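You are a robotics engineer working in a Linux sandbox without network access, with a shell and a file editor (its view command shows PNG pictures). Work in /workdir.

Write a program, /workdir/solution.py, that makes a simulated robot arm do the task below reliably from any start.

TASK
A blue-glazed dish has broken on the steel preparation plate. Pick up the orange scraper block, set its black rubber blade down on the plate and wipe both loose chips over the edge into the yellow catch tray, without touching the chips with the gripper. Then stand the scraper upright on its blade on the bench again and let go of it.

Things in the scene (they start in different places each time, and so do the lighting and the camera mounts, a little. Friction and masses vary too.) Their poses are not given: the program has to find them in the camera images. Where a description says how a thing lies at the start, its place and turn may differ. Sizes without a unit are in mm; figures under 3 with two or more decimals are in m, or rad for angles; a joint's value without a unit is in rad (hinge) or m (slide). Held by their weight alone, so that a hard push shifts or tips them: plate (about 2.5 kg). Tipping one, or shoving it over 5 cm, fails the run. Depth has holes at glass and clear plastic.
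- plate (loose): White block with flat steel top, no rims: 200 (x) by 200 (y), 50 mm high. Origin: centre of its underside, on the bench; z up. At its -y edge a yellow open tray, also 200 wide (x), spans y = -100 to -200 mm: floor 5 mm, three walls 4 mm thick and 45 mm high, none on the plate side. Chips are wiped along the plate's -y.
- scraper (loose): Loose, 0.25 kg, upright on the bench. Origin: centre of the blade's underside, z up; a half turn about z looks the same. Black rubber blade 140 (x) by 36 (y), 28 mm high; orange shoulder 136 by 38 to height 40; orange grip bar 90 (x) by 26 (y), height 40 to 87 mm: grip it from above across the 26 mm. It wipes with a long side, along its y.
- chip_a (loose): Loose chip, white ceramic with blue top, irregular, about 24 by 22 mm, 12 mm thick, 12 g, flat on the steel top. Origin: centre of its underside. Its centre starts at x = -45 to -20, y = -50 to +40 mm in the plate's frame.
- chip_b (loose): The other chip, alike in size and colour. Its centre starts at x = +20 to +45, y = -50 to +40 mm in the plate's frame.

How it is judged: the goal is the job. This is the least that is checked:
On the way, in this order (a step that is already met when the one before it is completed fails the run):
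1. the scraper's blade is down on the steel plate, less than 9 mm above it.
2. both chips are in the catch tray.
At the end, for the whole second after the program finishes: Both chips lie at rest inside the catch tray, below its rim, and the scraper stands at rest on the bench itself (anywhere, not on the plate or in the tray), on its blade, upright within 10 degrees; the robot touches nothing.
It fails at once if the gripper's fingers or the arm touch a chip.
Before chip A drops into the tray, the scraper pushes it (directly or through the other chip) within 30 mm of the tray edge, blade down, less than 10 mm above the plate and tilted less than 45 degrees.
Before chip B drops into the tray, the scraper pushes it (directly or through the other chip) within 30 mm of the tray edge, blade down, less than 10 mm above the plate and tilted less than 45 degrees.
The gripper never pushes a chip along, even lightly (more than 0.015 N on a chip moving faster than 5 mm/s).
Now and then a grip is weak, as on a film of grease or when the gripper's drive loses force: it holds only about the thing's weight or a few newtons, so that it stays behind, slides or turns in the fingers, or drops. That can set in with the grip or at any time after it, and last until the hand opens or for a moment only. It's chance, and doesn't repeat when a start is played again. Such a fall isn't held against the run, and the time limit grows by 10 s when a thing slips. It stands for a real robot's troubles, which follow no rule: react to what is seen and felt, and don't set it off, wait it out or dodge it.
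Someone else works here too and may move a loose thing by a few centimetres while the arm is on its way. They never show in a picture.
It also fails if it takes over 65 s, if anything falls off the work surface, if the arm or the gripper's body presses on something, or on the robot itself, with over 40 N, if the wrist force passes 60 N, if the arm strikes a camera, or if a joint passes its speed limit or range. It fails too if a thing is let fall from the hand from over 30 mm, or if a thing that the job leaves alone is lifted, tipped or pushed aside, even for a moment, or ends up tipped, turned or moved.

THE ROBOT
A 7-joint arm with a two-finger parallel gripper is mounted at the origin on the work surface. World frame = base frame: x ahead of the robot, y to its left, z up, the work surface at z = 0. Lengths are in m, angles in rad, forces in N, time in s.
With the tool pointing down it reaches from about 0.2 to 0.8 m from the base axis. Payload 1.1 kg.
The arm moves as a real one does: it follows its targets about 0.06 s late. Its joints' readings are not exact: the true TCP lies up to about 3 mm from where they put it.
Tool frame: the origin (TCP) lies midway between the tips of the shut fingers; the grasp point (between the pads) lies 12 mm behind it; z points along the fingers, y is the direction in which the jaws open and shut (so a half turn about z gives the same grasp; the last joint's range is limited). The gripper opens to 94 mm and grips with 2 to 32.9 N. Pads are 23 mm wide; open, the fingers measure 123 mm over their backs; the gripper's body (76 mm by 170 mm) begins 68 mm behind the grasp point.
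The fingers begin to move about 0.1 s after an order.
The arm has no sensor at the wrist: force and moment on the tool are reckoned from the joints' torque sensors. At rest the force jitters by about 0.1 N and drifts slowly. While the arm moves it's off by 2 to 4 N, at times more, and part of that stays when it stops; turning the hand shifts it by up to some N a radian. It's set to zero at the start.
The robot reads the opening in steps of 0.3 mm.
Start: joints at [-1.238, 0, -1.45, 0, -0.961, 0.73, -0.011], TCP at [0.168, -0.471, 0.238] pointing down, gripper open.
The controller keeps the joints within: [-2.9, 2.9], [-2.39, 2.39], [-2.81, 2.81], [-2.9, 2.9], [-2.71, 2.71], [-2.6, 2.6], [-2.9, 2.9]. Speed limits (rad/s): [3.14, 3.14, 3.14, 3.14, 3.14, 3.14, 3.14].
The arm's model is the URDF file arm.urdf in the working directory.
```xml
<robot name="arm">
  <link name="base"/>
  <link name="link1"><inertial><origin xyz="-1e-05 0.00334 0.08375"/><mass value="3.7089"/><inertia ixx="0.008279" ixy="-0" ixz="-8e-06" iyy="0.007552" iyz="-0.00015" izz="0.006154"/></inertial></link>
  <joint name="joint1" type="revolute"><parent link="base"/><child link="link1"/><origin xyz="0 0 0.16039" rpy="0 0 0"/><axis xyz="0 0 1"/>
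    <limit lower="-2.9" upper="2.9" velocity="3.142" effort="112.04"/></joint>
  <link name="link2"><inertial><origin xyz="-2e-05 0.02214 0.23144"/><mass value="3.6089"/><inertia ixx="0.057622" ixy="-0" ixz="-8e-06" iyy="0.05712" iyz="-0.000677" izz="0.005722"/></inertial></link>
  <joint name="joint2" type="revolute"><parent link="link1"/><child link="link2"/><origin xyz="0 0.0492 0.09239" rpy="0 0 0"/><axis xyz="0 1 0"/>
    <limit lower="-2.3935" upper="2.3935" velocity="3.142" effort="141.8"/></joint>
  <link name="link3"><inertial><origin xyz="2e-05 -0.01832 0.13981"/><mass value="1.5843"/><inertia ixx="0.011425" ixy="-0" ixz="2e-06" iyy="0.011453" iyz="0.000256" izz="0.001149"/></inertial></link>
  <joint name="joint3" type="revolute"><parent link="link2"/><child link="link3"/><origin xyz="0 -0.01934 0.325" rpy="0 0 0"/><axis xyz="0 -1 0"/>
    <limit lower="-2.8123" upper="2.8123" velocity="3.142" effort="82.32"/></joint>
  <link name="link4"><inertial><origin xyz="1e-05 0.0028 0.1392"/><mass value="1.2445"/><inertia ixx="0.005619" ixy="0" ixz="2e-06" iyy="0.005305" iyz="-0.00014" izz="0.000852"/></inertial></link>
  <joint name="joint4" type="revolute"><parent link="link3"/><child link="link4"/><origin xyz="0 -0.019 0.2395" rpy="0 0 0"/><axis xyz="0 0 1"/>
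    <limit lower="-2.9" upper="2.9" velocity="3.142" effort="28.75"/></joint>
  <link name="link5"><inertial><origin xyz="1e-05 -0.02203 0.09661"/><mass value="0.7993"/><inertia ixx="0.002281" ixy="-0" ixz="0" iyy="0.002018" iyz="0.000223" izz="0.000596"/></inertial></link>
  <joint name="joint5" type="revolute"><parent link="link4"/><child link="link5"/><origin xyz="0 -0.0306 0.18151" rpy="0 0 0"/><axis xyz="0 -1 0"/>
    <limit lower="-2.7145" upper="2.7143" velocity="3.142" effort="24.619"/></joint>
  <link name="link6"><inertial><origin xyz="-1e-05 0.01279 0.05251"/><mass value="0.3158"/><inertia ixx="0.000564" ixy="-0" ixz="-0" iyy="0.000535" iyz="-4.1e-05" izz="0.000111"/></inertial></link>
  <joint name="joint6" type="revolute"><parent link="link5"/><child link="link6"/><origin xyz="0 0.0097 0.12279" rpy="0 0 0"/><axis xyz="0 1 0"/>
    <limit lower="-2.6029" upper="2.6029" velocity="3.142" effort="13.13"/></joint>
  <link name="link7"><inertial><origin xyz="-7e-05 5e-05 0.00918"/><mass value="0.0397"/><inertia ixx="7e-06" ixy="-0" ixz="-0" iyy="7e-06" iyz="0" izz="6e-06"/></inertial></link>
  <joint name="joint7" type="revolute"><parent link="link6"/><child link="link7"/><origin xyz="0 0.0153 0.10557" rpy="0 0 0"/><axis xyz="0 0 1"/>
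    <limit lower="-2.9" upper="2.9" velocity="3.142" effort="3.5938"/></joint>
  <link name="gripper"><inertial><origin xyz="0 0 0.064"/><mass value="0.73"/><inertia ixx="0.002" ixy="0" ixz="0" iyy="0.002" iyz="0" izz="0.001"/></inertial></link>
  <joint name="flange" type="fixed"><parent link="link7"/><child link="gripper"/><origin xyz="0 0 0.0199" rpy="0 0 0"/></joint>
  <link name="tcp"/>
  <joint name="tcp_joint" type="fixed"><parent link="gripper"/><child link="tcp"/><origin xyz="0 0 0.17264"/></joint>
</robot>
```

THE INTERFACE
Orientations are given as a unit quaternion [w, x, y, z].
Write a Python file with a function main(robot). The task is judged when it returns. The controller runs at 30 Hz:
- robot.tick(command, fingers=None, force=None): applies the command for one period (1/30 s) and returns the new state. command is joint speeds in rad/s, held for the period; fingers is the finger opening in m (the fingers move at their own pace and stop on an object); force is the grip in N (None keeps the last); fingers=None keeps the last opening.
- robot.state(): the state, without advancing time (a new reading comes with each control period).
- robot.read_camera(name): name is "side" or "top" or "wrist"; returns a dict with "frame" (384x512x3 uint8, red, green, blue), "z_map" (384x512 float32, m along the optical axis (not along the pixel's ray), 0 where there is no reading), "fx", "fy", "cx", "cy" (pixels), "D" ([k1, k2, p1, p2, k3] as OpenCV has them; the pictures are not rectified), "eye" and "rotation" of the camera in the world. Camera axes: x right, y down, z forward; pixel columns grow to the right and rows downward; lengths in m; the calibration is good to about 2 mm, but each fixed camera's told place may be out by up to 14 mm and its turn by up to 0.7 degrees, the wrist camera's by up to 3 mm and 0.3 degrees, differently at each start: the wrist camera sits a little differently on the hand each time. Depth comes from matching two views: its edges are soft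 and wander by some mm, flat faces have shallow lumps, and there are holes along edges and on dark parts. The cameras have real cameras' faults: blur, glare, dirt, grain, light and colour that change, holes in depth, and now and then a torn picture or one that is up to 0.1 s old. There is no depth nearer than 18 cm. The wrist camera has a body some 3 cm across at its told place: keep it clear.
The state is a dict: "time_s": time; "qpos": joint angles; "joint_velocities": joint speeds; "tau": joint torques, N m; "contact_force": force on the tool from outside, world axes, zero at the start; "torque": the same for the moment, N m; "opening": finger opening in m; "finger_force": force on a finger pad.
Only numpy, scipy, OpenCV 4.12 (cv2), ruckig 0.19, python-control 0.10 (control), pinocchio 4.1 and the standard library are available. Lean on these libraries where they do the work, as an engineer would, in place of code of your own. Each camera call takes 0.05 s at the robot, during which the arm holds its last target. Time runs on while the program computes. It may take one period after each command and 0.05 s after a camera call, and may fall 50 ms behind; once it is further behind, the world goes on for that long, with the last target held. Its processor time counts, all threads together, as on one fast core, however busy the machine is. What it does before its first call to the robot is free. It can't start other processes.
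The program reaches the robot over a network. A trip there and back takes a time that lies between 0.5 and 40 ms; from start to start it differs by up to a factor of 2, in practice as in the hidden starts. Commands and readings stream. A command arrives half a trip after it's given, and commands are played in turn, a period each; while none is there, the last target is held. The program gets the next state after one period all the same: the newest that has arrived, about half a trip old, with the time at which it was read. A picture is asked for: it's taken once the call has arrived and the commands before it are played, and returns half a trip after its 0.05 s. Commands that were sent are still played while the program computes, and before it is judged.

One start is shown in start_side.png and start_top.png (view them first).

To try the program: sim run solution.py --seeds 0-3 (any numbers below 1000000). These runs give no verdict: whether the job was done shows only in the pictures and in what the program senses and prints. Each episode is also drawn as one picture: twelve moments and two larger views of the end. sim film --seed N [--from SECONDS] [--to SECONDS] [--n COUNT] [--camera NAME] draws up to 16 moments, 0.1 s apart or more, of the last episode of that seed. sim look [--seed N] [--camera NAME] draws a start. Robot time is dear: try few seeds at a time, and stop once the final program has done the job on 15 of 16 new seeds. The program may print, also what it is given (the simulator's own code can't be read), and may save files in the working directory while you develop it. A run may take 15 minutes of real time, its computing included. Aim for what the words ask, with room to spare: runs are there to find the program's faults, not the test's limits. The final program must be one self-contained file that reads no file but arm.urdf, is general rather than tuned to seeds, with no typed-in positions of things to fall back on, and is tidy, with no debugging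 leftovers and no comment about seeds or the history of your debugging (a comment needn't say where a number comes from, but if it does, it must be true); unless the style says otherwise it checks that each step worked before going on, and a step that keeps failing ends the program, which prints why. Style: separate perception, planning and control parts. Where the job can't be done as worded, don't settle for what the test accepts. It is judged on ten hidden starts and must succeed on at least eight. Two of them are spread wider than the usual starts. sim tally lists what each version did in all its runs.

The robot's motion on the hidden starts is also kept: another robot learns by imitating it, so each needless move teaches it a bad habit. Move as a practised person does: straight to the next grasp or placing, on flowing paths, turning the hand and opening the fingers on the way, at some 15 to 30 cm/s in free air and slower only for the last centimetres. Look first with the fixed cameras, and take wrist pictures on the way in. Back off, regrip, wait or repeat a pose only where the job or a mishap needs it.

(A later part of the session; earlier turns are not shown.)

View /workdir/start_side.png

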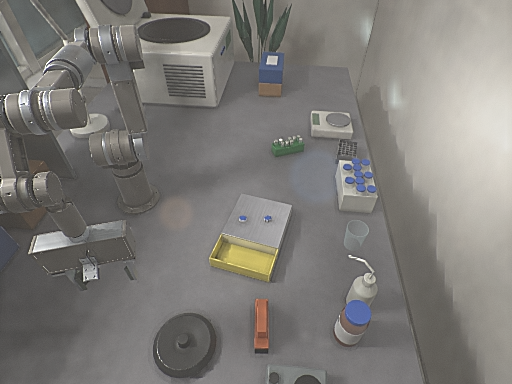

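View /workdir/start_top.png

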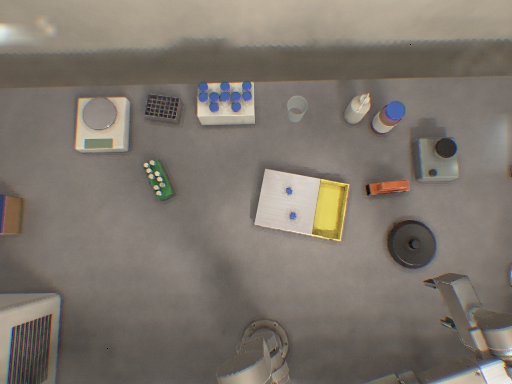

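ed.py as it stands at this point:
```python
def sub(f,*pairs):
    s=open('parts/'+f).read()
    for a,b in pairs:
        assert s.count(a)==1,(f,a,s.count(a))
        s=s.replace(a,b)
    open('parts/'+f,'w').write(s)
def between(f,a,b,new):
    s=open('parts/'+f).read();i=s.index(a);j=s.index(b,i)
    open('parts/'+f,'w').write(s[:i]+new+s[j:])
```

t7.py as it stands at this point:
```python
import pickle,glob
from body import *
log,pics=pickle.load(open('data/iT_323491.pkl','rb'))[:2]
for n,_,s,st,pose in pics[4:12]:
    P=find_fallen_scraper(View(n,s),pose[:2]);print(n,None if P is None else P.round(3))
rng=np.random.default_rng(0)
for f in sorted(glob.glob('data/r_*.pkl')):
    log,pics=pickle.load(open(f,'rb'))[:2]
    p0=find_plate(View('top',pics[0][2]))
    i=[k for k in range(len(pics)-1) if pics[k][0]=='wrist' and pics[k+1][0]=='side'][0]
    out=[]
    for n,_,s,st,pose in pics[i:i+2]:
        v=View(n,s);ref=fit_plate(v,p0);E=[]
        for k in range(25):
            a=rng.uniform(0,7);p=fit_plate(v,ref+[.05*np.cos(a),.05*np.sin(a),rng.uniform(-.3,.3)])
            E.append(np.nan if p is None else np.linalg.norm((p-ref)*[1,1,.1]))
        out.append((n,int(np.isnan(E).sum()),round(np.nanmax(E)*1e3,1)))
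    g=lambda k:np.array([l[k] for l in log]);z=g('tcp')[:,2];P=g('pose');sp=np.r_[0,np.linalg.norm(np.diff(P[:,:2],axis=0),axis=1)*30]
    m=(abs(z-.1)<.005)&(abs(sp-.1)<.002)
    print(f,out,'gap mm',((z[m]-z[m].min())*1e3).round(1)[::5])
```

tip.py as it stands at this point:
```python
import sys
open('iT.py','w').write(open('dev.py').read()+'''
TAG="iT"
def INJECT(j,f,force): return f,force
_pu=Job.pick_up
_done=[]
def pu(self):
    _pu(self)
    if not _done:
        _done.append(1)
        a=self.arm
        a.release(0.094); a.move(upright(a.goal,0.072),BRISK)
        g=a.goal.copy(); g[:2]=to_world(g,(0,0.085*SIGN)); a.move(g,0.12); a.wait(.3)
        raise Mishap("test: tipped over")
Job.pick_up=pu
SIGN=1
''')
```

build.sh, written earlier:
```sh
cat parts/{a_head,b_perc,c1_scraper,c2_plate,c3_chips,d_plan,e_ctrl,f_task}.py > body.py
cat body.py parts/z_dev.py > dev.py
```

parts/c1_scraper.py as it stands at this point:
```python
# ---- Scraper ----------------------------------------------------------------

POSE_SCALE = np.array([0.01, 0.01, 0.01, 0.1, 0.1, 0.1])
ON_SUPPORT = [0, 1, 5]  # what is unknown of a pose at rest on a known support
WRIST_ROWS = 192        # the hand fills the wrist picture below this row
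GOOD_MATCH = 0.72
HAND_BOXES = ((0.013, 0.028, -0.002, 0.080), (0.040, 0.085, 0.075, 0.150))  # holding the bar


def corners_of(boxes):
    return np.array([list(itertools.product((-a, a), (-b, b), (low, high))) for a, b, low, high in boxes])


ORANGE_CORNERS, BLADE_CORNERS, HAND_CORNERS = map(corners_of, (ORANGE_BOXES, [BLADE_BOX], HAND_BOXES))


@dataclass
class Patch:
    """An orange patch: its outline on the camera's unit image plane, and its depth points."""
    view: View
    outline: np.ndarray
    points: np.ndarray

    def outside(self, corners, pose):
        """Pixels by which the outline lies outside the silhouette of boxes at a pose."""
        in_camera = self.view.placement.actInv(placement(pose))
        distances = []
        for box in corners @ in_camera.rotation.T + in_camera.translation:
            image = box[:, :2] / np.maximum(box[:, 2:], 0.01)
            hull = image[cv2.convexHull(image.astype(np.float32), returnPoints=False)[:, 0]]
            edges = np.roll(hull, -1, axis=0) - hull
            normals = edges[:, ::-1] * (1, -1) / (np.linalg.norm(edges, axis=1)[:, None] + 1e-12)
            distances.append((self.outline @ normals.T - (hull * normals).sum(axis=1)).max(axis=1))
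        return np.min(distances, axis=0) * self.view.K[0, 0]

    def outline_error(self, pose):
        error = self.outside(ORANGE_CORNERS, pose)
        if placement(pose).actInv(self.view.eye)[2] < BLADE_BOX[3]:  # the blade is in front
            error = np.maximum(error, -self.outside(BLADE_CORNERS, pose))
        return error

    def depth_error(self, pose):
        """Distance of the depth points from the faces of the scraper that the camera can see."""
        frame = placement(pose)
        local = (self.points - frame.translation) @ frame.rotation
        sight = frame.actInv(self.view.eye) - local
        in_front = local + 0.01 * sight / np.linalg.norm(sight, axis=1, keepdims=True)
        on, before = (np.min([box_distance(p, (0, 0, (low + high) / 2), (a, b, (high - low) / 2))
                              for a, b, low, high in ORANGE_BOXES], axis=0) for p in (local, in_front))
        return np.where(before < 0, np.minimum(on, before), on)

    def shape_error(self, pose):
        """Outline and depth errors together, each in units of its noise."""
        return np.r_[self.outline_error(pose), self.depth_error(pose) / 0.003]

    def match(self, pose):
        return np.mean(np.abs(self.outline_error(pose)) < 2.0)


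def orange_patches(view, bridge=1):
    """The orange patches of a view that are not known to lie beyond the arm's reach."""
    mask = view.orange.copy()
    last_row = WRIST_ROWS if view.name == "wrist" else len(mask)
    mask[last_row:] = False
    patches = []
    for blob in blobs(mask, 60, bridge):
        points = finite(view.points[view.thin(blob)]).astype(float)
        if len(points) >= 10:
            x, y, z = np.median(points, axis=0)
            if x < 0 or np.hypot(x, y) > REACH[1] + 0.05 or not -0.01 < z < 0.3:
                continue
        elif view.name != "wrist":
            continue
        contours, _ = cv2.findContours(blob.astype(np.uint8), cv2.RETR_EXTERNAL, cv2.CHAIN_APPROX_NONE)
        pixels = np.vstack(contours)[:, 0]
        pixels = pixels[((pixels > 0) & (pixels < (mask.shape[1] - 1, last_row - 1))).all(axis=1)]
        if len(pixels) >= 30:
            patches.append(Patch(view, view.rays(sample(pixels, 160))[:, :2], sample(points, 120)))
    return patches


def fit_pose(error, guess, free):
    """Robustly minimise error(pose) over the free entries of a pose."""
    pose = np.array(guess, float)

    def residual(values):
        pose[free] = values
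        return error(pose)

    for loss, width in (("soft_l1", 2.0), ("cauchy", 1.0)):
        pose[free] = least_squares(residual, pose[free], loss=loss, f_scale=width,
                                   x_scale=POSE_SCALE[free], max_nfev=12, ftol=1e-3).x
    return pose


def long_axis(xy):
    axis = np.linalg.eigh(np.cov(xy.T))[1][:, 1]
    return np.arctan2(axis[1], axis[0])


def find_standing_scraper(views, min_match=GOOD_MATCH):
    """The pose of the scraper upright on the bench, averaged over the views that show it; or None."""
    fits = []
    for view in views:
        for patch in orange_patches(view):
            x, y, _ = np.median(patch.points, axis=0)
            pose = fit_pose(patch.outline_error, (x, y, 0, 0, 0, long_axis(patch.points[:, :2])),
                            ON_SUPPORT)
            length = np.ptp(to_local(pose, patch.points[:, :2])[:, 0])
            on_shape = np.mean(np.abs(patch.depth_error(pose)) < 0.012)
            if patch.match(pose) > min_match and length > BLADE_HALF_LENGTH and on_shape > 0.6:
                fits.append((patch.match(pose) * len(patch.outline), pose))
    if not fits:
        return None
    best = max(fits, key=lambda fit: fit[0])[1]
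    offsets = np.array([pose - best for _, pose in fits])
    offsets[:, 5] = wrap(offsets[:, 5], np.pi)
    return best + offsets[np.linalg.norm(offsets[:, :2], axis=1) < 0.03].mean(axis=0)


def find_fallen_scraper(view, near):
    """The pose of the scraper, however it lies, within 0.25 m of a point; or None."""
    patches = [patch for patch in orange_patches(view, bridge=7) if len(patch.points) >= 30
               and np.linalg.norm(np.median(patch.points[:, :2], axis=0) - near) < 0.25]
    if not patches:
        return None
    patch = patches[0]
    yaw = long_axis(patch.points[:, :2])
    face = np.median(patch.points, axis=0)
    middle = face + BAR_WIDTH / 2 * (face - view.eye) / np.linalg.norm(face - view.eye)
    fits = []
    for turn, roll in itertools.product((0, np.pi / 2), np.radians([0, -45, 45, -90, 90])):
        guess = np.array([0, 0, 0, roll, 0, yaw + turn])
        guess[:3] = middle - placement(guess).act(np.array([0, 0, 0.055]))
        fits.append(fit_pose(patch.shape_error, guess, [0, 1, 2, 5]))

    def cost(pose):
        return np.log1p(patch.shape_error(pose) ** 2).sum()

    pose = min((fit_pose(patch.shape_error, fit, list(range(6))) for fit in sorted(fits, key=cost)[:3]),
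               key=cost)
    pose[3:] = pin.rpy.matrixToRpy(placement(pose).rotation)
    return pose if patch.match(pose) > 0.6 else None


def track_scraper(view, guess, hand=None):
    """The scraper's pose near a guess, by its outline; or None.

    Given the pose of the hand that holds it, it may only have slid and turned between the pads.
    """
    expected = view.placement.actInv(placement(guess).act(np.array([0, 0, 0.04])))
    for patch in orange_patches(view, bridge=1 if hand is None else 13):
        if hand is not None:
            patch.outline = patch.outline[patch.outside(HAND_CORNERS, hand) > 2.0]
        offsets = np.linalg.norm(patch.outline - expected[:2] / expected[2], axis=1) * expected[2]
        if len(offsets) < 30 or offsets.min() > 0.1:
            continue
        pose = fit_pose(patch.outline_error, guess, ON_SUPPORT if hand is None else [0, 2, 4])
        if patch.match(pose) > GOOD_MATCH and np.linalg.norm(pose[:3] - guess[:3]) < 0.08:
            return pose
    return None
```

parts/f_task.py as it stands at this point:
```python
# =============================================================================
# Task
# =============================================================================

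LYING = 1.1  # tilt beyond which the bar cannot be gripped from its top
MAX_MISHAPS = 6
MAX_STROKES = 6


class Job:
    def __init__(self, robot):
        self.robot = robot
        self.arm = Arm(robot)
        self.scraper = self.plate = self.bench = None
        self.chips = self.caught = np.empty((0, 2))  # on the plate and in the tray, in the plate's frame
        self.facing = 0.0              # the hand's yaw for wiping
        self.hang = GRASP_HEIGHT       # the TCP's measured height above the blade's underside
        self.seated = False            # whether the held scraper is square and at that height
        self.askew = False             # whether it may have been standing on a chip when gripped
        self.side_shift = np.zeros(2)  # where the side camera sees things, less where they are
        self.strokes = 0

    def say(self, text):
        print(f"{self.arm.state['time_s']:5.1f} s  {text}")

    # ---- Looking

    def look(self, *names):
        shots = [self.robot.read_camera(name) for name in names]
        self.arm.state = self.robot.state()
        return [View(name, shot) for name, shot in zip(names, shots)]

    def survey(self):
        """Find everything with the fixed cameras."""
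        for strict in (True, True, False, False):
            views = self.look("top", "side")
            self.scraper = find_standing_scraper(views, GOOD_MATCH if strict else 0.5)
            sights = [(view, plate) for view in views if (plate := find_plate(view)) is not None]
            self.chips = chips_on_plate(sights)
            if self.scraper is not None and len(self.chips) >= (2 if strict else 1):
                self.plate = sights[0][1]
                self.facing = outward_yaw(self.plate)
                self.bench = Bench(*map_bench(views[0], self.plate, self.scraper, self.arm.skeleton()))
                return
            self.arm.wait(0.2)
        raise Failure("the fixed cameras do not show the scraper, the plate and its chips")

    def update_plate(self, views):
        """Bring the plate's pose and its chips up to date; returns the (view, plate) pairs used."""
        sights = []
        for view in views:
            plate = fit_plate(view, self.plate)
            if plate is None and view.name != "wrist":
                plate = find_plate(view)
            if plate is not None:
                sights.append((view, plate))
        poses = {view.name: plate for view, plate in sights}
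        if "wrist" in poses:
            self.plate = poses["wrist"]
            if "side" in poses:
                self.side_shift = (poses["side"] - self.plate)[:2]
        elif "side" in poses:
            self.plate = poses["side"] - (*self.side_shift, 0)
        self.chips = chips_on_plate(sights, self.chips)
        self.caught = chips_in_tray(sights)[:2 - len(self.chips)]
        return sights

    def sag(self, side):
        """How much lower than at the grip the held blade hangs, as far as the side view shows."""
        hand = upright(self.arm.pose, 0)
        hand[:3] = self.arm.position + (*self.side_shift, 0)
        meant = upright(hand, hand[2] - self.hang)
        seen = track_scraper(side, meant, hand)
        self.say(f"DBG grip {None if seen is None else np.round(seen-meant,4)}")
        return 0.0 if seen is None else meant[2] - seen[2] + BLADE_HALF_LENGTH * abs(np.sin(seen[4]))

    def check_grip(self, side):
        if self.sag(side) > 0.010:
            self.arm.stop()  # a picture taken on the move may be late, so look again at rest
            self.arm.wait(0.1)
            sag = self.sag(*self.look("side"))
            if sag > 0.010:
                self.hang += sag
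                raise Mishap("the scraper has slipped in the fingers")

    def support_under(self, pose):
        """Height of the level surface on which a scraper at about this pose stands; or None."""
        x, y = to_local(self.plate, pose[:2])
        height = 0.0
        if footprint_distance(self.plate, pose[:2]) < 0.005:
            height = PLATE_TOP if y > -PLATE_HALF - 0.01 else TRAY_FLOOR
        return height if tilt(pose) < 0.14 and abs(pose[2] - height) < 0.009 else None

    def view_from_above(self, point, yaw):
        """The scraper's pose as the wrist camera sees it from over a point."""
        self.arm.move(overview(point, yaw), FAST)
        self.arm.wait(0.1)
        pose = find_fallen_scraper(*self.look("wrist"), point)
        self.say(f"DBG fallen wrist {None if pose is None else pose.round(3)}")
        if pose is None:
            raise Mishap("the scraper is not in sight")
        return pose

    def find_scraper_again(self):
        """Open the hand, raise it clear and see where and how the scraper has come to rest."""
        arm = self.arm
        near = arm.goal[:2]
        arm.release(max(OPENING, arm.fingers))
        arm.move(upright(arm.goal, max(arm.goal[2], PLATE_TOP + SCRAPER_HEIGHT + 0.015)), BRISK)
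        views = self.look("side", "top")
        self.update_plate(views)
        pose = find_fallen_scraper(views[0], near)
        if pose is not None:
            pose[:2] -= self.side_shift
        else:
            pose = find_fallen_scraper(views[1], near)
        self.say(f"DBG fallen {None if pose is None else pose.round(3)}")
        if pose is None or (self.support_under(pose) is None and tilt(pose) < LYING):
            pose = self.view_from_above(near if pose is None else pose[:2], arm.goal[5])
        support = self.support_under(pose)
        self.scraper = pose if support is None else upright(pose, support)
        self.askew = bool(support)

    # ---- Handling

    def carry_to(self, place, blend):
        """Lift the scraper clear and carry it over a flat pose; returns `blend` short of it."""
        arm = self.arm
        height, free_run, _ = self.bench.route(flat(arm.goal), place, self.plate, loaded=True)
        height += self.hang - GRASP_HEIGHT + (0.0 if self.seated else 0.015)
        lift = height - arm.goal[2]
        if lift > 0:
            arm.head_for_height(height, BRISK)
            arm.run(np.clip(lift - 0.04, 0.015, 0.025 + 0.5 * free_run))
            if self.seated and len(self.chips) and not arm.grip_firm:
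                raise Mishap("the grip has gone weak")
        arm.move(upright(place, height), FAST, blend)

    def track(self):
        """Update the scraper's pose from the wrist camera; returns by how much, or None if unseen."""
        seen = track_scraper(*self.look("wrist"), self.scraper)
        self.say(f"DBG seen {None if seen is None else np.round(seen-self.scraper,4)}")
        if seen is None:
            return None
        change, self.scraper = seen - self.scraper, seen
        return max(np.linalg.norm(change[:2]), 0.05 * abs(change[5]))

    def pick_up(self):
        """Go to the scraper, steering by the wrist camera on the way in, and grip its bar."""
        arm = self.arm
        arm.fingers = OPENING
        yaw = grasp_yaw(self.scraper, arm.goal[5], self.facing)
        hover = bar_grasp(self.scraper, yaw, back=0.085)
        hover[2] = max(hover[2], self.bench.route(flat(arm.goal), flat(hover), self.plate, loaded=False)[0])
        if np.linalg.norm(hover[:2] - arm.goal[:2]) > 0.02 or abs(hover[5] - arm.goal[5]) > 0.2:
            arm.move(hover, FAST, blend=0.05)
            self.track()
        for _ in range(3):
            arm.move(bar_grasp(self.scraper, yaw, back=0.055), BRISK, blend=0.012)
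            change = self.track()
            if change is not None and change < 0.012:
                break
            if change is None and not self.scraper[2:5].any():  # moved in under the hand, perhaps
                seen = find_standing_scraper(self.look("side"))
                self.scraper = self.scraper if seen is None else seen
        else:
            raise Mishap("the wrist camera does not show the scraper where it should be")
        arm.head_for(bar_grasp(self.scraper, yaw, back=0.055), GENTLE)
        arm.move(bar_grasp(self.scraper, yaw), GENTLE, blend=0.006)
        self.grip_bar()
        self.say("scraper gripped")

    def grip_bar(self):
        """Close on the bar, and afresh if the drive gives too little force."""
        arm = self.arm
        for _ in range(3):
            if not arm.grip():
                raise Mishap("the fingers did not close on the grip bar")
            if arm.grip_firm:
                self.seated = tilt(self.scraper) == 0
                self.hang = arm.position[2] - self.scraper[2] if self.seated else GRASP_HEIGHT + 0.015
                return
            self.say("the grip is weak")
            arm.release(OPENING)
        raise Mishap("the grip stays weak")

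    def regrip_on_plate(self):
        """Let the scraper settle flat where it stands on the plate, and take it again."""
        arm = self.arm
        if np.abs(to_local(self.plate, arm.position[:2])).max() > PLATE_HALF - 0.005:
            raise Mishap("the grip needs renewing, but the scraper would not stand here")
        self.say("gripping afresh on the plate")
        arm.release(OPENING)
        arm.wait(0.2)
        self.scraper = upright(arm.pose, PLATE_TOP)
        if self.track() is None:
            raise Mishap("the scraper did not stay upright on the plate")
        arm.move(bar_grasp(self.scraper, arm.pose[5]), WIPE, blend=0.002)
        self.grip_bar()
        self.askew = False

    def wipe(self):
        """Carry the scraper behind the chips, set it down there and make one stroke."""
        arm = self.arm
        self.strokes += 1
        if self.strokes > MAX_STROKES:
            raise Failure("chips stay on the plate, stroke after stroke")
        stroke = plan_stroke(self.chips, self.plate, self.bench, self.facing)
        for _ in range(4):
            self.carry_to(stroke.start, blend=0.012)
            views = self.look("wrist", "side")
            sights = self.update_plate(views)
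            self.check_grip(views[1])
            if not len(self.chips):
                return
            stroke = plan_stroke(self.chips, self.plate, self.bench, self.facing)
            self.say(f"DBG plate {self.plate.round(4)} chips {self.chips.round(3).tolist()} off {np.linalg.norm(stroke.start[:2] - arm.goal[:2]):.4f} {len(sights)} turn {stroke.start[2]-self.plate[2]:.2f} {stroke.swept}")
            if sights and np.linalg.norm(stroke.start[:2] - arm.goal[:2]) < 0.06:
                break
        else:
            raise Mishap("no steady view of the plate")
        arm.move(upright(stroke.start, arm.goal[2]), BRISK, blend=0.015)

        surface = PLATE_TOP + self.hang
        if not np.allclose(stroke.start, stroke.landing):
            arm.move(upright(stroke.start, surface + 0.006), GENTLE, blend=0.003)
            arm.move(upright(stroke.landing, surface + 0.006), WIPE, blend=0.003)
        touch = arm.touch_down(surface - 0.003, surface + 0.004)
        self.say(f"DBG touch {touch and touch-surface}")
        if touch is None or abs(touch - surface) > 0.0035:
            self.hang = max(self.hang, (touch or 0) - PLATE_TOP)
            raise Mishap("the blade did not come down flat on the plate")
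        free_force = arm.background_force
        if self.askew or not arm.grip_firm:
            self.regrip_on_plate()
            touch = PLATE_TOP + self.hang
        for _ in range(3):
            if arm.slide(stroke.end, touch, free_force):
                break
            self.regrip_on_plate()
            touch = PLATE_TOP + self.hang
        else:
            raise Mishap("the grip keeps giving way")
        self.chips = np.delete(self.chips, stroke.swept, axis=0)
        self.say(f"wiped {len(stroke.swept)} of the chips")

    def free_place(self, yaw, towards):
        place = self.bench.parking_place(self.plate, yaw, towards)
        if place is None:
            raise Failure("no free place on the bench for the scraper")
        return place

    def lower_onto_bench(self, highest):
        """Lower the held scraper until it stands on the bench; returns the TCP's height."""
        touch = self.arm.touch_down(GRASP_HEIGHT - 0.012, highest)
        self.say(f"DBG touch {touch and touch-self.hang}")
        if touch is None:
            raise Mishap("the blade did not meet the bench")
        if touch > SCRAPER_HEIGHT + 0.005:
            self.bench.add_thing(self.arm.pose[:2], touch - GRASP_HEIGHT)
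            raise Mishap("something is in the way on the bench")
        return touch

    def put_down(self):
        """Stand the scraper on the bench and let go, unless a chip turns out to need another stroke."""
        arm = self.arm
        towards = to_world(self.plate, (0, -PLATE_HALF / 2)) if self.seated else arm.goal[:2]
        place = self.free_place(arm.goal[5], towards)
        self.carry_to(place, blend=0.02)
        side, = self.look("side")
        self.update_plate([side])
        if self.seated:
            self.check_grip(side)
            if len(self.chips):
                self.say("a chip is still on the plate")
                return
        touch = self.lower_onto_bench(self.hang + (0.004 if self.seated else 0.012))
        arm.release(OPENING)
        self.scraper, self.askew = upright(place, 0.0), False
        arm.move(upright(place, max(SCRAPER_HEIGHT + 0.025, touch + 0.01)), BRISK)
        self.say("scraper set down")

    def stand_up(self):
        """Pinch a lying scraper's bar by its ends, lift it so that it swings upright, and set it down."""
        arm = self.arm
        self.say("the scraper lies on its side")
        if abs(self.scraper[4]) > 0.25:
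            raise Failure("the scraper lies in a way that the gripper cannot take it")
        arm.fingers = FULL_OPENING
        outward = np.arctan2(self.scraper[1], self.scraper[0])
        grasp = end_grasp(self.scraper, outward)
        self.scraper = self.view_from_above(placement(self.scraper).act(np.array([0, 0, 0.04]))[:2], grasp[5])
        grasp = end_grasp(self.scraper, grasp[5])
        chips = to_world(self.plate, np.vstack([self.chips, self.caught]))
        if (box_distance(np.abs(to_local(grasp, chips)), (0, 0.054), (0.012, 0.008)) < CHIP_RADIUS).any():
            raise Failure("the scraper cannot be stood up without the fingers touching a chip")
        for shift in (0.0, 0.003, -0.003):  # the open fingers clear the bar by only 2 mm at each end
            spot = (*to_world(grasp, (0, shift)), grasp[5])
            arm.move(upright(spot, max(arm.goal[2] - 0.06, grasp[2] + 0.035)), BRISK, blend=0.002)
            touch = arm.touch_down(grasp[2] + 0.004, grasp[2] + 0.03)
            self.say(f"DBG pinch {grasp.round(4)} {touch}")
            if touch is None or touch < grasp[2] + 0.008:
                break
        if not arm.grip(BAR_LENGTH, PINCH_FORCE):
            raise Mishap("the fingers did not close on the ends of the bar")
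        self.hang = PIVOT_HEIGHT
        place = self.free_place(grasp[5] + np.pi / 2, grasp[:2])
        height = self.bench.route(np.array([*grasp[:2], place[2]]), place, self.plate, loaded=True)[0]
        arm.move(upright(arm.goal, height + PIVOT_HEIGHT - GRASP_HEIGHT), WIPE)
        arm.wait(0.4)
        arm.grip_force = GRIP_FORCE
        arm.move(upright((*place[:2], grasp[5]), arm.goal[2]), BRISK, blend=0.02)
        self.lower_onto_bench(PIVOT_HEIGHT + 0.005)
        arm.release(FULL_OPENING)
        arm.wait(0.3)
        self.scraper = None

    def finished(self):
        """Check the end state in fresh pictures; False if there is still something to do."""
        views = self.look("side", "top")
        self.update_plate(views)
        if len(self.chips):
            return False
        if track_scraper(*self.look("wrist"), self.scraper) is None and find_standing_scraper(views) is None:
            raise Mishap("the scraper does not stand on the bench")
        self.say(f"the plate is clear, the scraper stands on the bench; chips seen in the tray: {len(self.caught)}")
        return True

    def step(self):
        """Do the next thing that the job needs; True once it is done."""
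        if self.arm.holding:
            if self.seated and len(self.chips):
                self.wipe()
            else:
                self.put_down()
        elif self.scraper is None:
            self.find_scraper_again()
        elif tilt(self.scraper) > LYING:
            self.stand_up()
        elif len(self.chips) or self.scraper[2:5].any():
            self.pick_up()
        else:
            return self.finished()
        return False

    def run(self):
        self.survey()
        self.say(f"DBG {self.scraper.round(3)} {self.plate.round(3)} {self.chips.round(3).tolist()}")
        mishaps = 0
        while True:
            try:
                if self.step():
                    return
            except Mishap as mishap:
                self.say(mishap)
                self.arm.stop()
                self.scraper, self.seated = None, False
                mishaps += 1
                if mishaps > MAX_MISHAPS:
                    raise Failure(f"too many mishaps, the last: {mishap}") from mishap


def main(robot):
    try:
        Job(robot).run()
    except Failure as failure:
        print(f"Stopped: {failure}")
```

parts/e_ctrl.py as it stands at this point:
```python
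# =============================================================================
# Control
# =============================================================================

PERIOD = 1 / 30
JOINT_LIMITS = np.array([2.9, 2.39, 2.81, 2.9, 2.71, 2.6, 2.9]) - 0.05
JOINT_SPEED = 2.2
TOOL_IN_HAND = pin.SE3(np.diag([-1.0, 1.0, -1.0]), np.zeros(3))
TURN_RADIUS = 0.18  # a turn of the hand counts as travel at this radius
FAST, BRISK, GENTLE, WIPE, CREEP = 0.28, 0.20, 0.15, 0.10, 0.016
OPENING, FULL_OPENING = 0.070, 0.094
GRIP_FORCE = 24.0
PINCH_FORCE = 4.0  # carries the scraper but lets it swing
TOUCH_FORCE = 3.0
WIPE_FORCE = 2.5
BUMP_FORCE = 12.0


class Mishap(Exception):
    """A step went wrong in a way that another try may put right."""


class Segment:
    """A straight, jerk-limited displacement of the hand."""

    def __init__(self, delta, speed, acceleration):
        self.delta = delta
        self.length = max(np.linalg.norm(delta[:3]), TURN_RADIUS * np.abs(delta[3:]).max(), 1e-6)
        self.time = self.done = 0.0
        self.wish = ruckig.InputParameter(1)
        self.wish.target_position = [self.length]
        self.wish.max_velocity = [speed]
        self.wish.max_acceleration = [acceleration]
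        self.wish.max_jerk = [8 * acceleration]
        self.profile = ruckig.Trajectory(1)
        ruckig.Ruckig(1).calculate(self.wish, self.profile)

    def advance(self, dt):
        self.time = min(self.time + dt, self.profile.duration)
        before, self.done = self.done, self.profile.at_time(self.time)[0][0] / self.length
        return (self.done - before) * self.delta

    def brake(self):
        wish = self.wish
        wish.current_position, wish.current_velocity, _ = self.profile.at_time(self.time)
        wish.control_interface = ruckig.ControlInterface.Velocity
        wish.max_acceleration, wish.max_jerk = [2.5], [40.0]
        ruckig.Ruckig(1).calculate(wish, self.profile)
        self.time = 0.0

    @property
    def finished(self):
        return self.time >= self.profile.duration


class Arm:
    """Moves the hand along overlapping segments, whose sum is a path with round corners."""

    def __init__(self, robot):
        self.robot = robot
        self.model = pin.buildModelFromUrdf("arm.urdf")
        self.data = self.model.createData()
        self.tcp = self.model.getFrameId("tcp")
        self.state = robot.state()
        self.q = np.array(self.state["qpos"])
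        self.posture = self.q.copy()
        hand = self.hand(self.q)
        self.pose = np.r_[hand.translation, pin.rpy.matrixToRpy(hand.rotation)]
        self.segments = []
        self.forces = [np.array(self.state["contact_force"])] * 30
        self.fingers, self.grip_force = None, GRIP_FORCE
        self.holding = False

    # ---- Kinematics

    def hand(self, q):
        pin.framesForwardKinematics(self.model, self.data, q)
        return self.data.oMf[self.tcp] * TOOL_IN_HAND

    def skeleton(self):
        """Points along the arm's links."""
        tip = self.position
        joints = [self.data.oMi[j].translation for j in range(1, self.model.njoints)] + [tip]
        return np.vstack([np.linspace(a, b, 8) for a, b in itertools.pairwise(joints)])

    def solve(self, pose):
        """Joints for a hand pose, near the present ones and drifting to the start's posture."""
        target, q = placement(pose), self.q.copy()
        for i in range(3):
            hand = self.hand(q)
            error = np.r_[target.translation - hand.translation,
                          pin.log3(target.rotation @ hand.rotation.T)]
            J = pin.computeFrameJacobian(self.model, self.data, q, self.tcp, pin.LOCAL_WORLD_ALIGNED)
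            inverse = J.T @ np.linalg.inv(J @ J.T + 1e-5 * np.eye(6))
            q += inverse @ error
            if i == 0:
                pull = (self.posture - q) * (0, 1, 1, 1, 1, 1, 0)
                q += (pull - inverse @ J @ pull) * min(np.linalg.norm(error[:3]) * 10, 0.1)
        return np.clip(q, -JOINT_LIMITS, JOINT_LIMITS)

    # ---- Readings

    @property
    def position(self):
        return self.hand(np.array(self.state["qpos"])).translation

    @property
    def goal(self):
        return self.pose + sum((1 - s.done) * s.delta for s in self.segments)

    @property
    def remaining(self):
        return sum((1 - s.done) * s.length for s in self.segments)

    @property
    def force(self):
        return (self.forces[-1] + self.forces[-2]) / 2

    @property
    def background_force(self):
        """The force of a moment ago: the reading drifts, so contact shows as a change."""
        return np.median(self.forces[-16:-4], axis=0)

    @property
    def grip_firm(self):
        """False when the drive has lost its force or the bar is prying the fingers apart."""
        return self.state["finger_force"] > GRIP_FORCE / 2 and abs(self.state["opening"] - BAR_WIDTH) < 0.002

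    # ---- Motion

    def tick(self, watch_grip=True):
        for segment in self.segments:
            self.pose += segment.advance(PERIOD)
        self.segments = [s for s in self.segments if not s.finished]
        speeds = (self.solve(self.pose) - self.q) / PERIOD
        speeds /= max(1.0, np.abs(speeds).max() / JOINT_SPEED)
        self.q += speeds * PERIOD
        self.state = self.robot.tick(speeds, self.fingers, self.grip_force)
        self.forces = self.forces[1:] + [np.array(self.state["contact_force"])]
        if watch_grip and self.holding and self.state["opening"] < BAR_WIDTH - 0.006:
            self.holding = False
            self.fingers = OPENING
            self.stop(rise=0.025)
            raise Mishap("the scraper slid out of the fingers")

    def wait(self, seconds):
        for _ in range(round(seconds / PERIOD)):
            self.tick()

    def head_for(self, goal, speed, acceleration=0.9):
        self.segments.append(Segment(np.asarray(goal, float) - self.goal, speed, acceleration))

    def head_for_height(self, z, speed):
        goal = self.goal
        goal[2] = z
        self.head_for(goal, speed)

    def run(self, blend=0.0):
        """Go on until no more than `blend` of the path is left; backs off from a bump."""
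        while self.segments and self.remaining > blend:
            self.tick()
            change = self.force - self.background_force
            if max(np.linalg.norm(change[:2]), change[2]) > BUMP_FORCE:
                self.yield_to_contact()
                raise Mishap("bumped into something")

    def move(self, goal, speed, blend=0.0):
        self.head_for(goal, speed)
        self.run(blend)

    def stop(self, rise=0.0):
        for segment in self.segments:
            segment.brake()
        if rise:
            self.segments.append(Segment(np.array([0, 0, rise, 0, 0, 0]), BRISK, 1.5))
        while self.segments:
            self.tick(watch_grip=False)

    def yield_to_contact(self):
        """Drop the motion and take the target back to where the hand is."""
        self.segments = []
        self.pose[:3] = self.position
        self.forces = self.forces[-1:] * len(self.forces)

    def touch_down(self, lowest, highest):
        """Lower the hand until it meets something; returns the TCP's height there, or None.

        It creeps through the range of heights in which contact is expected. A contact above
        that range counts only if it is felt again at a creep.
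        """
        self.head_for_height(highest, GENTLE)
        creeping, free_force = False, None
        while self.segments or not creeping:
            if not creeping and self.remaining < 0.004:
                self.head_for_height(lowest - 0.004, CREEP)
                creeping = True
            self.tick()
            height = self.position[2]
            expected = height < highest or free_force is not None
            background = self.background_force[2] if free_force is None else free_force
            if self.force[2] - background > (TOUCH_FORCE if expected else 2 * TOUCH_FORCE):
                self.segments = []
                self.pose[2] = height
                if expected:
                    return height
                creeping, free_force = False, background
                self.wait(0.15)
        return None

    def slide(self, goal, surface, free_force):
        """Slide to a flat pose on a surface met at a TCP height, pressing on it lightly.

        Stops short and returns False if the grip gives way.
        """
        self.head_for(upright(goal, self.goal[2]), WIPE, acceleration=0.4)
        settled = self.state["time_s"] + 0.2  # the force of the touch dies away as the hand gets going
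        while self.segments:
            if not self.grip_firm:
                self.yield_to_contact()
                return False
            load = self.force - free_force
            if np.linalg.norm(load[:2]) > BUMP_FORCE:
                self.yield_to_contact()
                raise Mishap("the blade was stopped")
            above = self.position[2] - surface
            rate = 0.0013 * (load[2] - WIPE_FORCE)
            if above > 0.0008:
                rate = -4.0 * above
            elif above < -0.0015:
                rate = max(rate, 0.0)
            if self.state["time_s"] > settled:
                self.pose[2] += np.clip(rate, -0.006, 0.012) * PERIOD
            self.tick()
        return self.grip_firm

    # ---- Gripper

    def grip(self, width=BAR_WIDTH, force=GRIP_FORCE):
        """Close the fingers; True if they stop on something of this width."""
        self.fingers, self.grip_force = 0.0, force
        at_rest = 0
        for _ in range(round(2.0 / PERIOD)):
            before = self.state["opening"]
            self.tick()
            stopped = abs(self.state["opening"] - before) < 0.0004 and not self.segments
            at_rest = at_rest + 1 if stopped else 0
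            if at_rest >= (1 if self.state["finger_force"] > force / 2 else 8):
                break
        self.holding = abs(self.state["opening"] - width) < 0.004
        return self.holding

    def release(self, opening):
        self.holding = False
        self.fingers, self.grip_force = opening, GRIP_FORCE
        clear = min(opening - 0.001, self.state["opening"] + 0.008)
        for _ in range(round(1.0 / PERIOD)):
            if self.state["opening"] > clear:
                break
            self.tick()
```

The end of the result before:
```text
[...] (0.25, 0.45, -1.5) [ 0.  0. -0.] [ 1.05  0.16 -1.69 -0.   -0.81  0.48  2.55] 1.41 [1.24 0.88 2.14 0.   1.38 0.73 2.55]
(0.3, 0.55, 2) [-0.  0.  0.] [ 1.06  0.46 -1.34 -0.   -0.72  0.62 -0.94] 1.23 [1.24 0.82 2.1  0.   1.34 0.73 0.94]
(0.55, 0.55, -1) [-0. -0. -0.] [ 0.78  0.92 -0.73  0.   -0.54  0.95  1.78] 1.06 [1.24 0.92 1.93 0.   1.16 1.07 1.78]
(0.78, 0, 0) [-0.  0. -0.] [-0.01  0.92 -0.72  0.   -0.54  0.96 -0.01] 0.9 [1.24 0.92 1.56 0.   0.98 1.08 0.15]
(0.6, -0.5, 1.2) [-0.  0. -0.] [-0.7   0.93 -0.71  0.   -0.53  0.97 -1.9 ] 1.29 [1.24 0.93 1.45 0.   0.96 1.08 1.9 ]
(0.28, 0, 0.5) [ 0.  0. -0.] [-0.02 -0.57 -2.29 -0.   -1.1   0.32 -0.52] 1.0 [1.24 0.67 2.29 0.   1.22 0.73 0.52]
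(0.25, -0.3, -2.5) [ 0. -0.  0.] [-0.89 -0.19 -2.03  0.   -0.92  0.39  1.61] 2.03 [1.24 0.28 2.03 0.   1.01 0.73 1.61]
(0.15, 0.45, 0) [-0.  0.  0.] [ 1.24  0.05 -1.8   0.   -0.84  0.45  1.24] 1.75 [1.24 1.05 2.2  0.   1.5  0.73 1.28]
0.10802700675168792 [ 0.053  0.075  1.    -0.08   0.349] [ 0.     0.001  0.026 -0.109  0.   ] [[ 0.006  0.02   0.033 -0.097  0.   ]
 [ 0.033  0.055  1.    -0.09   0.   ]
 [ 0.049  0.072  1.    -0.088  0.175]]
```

```bash
cd /workdir; python3 - <<'E'
from ed import *
sub('c1_scraper.py',('''        return np.r_[self.outline_error(pose), self.depth_error(pose) / 0.003]''','''        noise = 0.001 if self.view.name == "wrist" else 0.003
        return np.r_[self.outline_error(pose), self.depth_error(pose) / noise]'''))
between('f_task.py','        sights = []\n','        poses = {','''        sights = []
        for view in sorted(views, key=lambda view: view.name == "wrist"):
            guess = sights[0][1] if sights else self.plate
            plate = fit_plate(view, guess)
            if view.name != "wrist":
                plate = find_plate(view) if plate is None else plate
            elif plate is not None and np.linalg.norm((plate - guess) * (1, 1, 0.3)) > 0.035:
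                plate = None  # the wrist camera sees only part of the plate and can be misled
            if plate is not None:
                sights.append((view, plate))
''')
sub('e_ctrl.py',('''            rate = 0.0013 * (load[2] - WIPE_FORCE)
''','''            excess = load[2] - WIPE_FORCE
            rate = 0.0006 * excess + 0.002 * max(excess - 5.0, 0.0)
'''),("WIPE_FORCE = 2.5","WIPE_FORCE = 3.0"),("if above > 0.0008:","if above > 0.0005:"),("rate = -4.0 * above","rate = -5.0 * above"))
sub('f_task.py',('''        self.say(f"the plate is clear''','''        self.say(f"DBG plate {self.plate.round(4)} {self.caught.round(3).tolist()}")
        self.say(f"the plate is clear'''))
E
bash build.sh; OMP_NUM_THREADS=1 python3 t7.py | head -8 | grep wrist
python3 tip.py; sim run iT.py --seeds 22;  sim run dev.py --seeds 30-35
```

```text
wrist [0.544 0.346 0.017 1.544 0.006 1.499]
wrist [0.542 0.347 0.017 1.543 0.009 1.485]
seed 22: ran (49.7 s, 4.5 s of it while the program computed)
  peaks (forces smoothed over 0.04 s; joint_speed as a share of its limit): {'wrist_N': 3.45, 'joint_speed': 0.47}
  printed:
      0.1 s  DBG [0.504 0.34  0.    0.    0.    1.502] [0.59  0.105 0.099] [[-0.068, 0.057], [-0.038, -0.01]]
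      3.4 s  DBG seen None
      3.8 s  DBG seen [ 0.003   0.0091  0.      0.      0.     -0.0095]
      4.7 s  scraper gripped
      6.6 s  test: tipped over
      7.5 s  DBG fallen [0.543 0.343 0.012 1.507 0.063 1.476]
      7.5 s  the scraper lies on its side
      9.4 s  DBG fallen wrist [0.543 0.347 0.017 1.536 0.004 1.483]
     13.4 s  DBG pinch [ 0.6158  0.341   0.0104  0.      0.     -0.0882] None
     18.0 s  DBG touch -0.028321890006298547
     19.5 s  DBG fallen [0.554 0.32  0.018 1.566 0.025 1.486]
     19.5 s  the scraper lies on its side
     20.7 s  DBG fallen wrist [0.556 0.327 0.017 1.547 0.004 1.476]
     24.7 s  DBG pinch [ 0.6287  0.3202  0.0099  0.      0.     -0.0951] None
     29.2 s  DBG touch -0.02554350532145895
     30.7 s  DBG fallen [ 0.568  0.309  0.015  1.507 -0.019  1.481]
     30.7 s  the scraper lies on its side
     31.9 s  DBG fallen wrist None
     31.9 s  the scraper is not in sight
     32.2 s  DBG fallen [0.568 0.307 0.017 1.525 0.055 1.472]
     32.2 s  the scraper lies on its side
     32.9 s  DBG fallen wrist None
     32.9 s  the scraper is not in sight
     33.2 s  DBG fallen [0.569 0.312 0.016 1.532 0.041 1.463]
     33.2 s  the scraper lies on its side
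     33.9 s  DBG fallen wrist [0.568 0.313 0.016 1.53  0.004 1.493]
     37.9 s  DBG pinch [ 0.6408  0.3074  0.0104  0.      0.     -0.0776] None
     42.3 s  DBG touch -0.02400339785492285
     43.8 s  DBG fallen [0.571 0.308 0.017 1.506 0.037 1.476]
     43.8 s  the scraper lies on its side
     45.0 s  DBG fallen wrist None
     45.0 s  the scraper is not in sight
     45.3 s  DBG fallen [0.57  0.307 0.017 1.518 0.046 1.502]
     45.3 s  the scraper lies on its side
     46.1 s  DBG fallen wrist None
     46.1 s  the scraper is not in sight
     46.4 s  DBG fallen [0.57  0.306 0.014 1.458 0.018 1.49 ]
     46.4 s  the scraper lies on its side
     47.1 s  DBG fallen wrist None
     47.1 s  the scraper is not in sight
     47.4 s  DBG fallen [0.57  0.309 0.015 1.503 0.016 1.486]
     47.4 s  the scraper lies on its side
     48.1 s  DBG fallen wrist None
     48.1 s  the scraper is not in sight
    Stopped too many mishaps, the last: the scraper is not in sight
    323491
seed 22 drawn, picture: /workdir/pics/film_34_22.png
1 run
seed 30: ran (16.09 s, 0.25 s of it while the program computed)
  peaks (forces smoothed over 0.04 s; joint_speed as a share of its limit): {'wrist_N': 11.81, 'joint_speed': 0.5}
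  printed:
      0.1 s  DBG [0.49  0.51  0.    0.    0.    1.598] [0.626 0.001 0.08 ] [[-0.003, -0.039], [0.05, 0.075]]
      4.0 s  DBG seen [0.0041 0.     0.     0.     0.     0.0184]
      4.4 s  DBG seen [ 0.0034 -0.0008  0.      0.      0.     -0.0627]
      5.3 s  scraper gripped
      7.5 s  DBG grip [-0.0013  0.      0.0008  0.     -0.0099  0.    ]
      7.5 s  DBG plate [0.6324 0.0035 0.0525] chips [[-0.003, -0.04], [0.048, 0.076]] off 0.0099 2 turn 0.00 [0, 1]
      8.8 s  DBG touch -7.131090404664808e-05
     11.1 s  wiped 2 of the chips
     12.5 s  DBG grip [ 0.0076  0.     -0.0034  0.      0.0002  0.    ]
     13.7 s  DBG touch -8.77483851249583e-05
     14.6 s  scraper set down
     14.8 s  DBG plate [0.6322 0.0044 0.0702] [[0.025, -0.117], [0.001, -0.111]]
     14.8 s  the plate is clear, the scraper stands on the bench; chips seen in the tray: 2
    332749
seed 31: ran (12.36 s, 0.22 s of it while the program computed)
  peaks (forces smoothed over 0.04 s; joint_speed as a share of its limit): {'wrist_N': 12.08, 'joint_speed': 0.24}; upsets: ['scraper was moved 18 mm at 1.2 s']
  printed:
      0.1 s  DBG [ 0.514 -0.364  0.     0.     0.     2.932] [ 0.58   0.046 -0.022] [[-0.044, -0.069], [0.04, -0.039]]
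      1.6 s  DBG seen [0.0023 0.0166 0.     0.     0.     0.0045]
      2.0 s  DBG seen [ 0.0005  0.0011  0.      0.      0.     -0.0031]
      2.9 s  scraper gripped
      5.1 s  DBG grip [-0.0014  0.      0.      0.     -0.0687  0.    ]
      5.1 s  DBG plate [ 0.5741  0.0445 -0.0268] chips [[-0.046, -0.068], [0.039, -0.037]] off 0.0057 2 turn -0.00 [0, 1]
      6.1 s  DBG touch -5.1876020520133515e-05
      7.4 s  wiped 2 of the chips
      8.8 s  DBG grip [ 0.0025  0.     -0.0073  0.      0.0116  0.    ]
     10.0 s  DBG touch -0.00021865045267838168
     10.9 s  scraper set down
     11.1 s  DBG plate [ 0.5734  0.0446 -0.019 ] [[-0.01, -0.116], [-0.082, -0.115]]
     11.1 s  the plate is clear, the scraper stands on the bench; chips seen in the tray: 2
    339698
seed 32: ran (15.81 s, 0.23 s of it while the program computed)
  peaks (forces smoothed over 0.04 s; joint_speed as a share of its limit): {'wrist_N': 12.61, 'joint_speed': 0.34}
  printed:
      0.1 s  DBG [0.513 0.493 0.    0.    0.    2.072] [ 0.609  0.01  -0.115] [[0.063, 0.011], [0.019, 0.06]]
      4.0 s  DBG seen [-0.0017 -0.0082  0.      0.      0.      0.1105]
      4.3 s  DBG seen [ 0.0043  0.004   0.      0.      0.     -0.0964]
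      5.2 s  scraper gripped
      7.4 s  DBG grip [-0.0023  0.     -0.0022  0.     -0.0095  0.    ]
      7.4 s  DBG plate [ 0.6056 -0.0044 -0.1307] chips [[0.063, 0.012], [0.021, 0.062]] off 0.0132 2 turn -0.04 [0, 1]
      8.5 s  DBG touch -0.0004473471814192692
     10.8 s  wiped 2 of the chips
     12.2 s  DBG grip [ 0.0063  0.     -0.0041  0.     -0.004   0.    ]
     13.4 s  DBG touch -0.000494309347733396
     14.3 s  scraper set down
     14.5 s  DBG plate [ 0.6096 -0.0057 -0.1451] [[-0.033, -0.132], [0.024, -0.11]]
     14.5 s  the plate is clear, the scraper stands on the bench; chips seen in the tray: 2
    350507
seed 33: ran (13.39 s, 0.17 s of it while the program computed)
  peaks (forces smoothed over 0.04 s; joint_speed as a share of its limit): {'wrist_N': 10.05, 'joint_speed': 0.35}; upsets: ['scraper was moved 18 mm at 1.4 s']
  printed:
      0.1 s  DBG [ 0.517 -0.318  0.     0.     0.    -2.425] [ 0.619  0.043 -0.192] [[-0.057, -0.055], [0.042, 0.029]]
      1.7 s  DBG seen [ 0.0195  0.0045  0.      0.      0.     -0.0114]
      2.1 s  DBG seen [0.0001 0.0004 0.     0.     0.     0.0087]
      3.0 s  scraper gripped
      5.3 s  DBG grip [-0.0012  0.      0.0018  0.      0.0173  0.    ]
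      5.3 s  DBG plate [ 0.6167  0.0394 -0.1818] chips [[-0.055, -0.056], [0.044, 0.024]] off 0.0127 2 turn -0.00 [0, 1]
      6.3 s  DBG touch -4.990591654092935e-05
      8.3 s  wiped 2 of the chips
      9.6 s  DBG grip [ 0.0173  0.     -0.019   0.     -0.1349  0.    ]
      9.9 s  DBG grip None
     11.0 s  DBG touch -5.669117100856602e-05
     11.9 s  scraper set down
     12.1 s  DBG plate [ 0.618   0.0385 -0.1738] [[0.059, -0.129], [-0.085, -0.116]]
     12.1 s  the plate is clear, the scraper stands on the bench; chips seen in the tray: 2
    355087
seed 34: ran (15.33 s, 0.23 s of it while the program computed)
  peaks (forces smoothed over 0.04 s; joint_speed as a share of its limit): {'wrist_N': 10.46, 'joint_speed': 0.32}
  printed:
      0.1 s  DBG [0.404 0.468 0.    0.    0.    0.91 ] [0.611 0.043 0.105] [[-0.022, 0.061], [-0.001, -0.068]]
      3.8 s  DBG seen [-0.0034  0.0012  0.      0.      0.     -0.0079]
      4.1 s  DBG seen [ 0.0003  0.0005  0.      0.      0.     -0.0112]
      5.0 s  scraper gripped
      7.1 s  DBG grip [0.0019 0.     0.0005 0.     0.0072 0.    ]
      7.1 s  DBG plate [0.6217 0.0467 0.0802] chips [[-0.002, -0.071], [-0.026, 0.058]] off 0.0094 2 turn 0.00 [0, 1]
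      8.1 s  DBG touch -0.00014015570215229756
     10.4 s  wiped 2 of the chips
     11.7 s  DBG grip [ 0.0099  0.     -0.0015  0.     -0.0135  0.    ]
     12.9 s  DBG touch -0.0011852296897495729
     13.8 s  scraper set down
     14.0 s  DBG plate [0.6213 0.0464 0.1008] [[-0.018, -0.116], [0.023, -0.122]]
     14.0 s  the plate is clear, the scraper stands on the bench; chips seen in the tray: 2
    327908
seed 35: ran (14.08 s, 0.21 s of it while the program computed)
  peaks (forces smoothed over 0.04 s; joint_speed as a share of its limit): {'wrist_N': 12.99, 'joint_speed': 0.54}; upsets: ['scraper was moved 22 mm at 2.5 s']
  printed:
      0.1 s  DBG [0.545 0.243 0.    0.    0.    2.482] [0.466 0.034 0.32 ] [[-0.022, -0.005], [-0.007, 0.068]]
      3.2 s  DBG seen [ 0.0033 -0.0199  0.      0.      0.      0.01  ]
      3.6 s  DBG seen [ 0.001  -0.0003  0.      0.      0.      0.0027]
      4.5 s  scraper gripped
      5.9 s  DBG grip [-0.0003  0.      0.0023  0.      0.0136  0.    ]
      5.9 s  DBG plate [0.4605 0.043  0.3105] chips [[-0.022, -0.007], [-0.008, 0.066]] off 0.0080 2 turn -0.00 [0, 1]
      6.9 s  DBG touch -4.94269407123743e-05
      9.3 s  wiped 2 of the chips
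     10.5 s  DBG grip [0.0084 0.     0.0042 0.     0.0055 0.    ]
     11.7 s  DBG touch 2.130367829922264e-06
     12.6 s  scraper set down
     12.8 s  DBG plate [0.461  0.0436 0.3095] [[-0.041, -0.12], [-0.068, -0.121]]
     12.8 s  the plate is clear, the scraper stands on the bench; chips seen in the tray: 2
    351107
seed 30 drawn, picture: /workdir/pics/film_40_30.png
seed 31 drawn, picture: /workdir/pics/film_40_31.png
seed 32 drawn, picture: /workdir/pics/film_40_32.png
seed 33 drawn, picture: /workdir/pics/film_40_33.png
seed 34 drawn, picture: /workdir/pics/film_40_34.png
seed 35 drawn, picture: /workdir/pics/film_40_35.png
6 run
```

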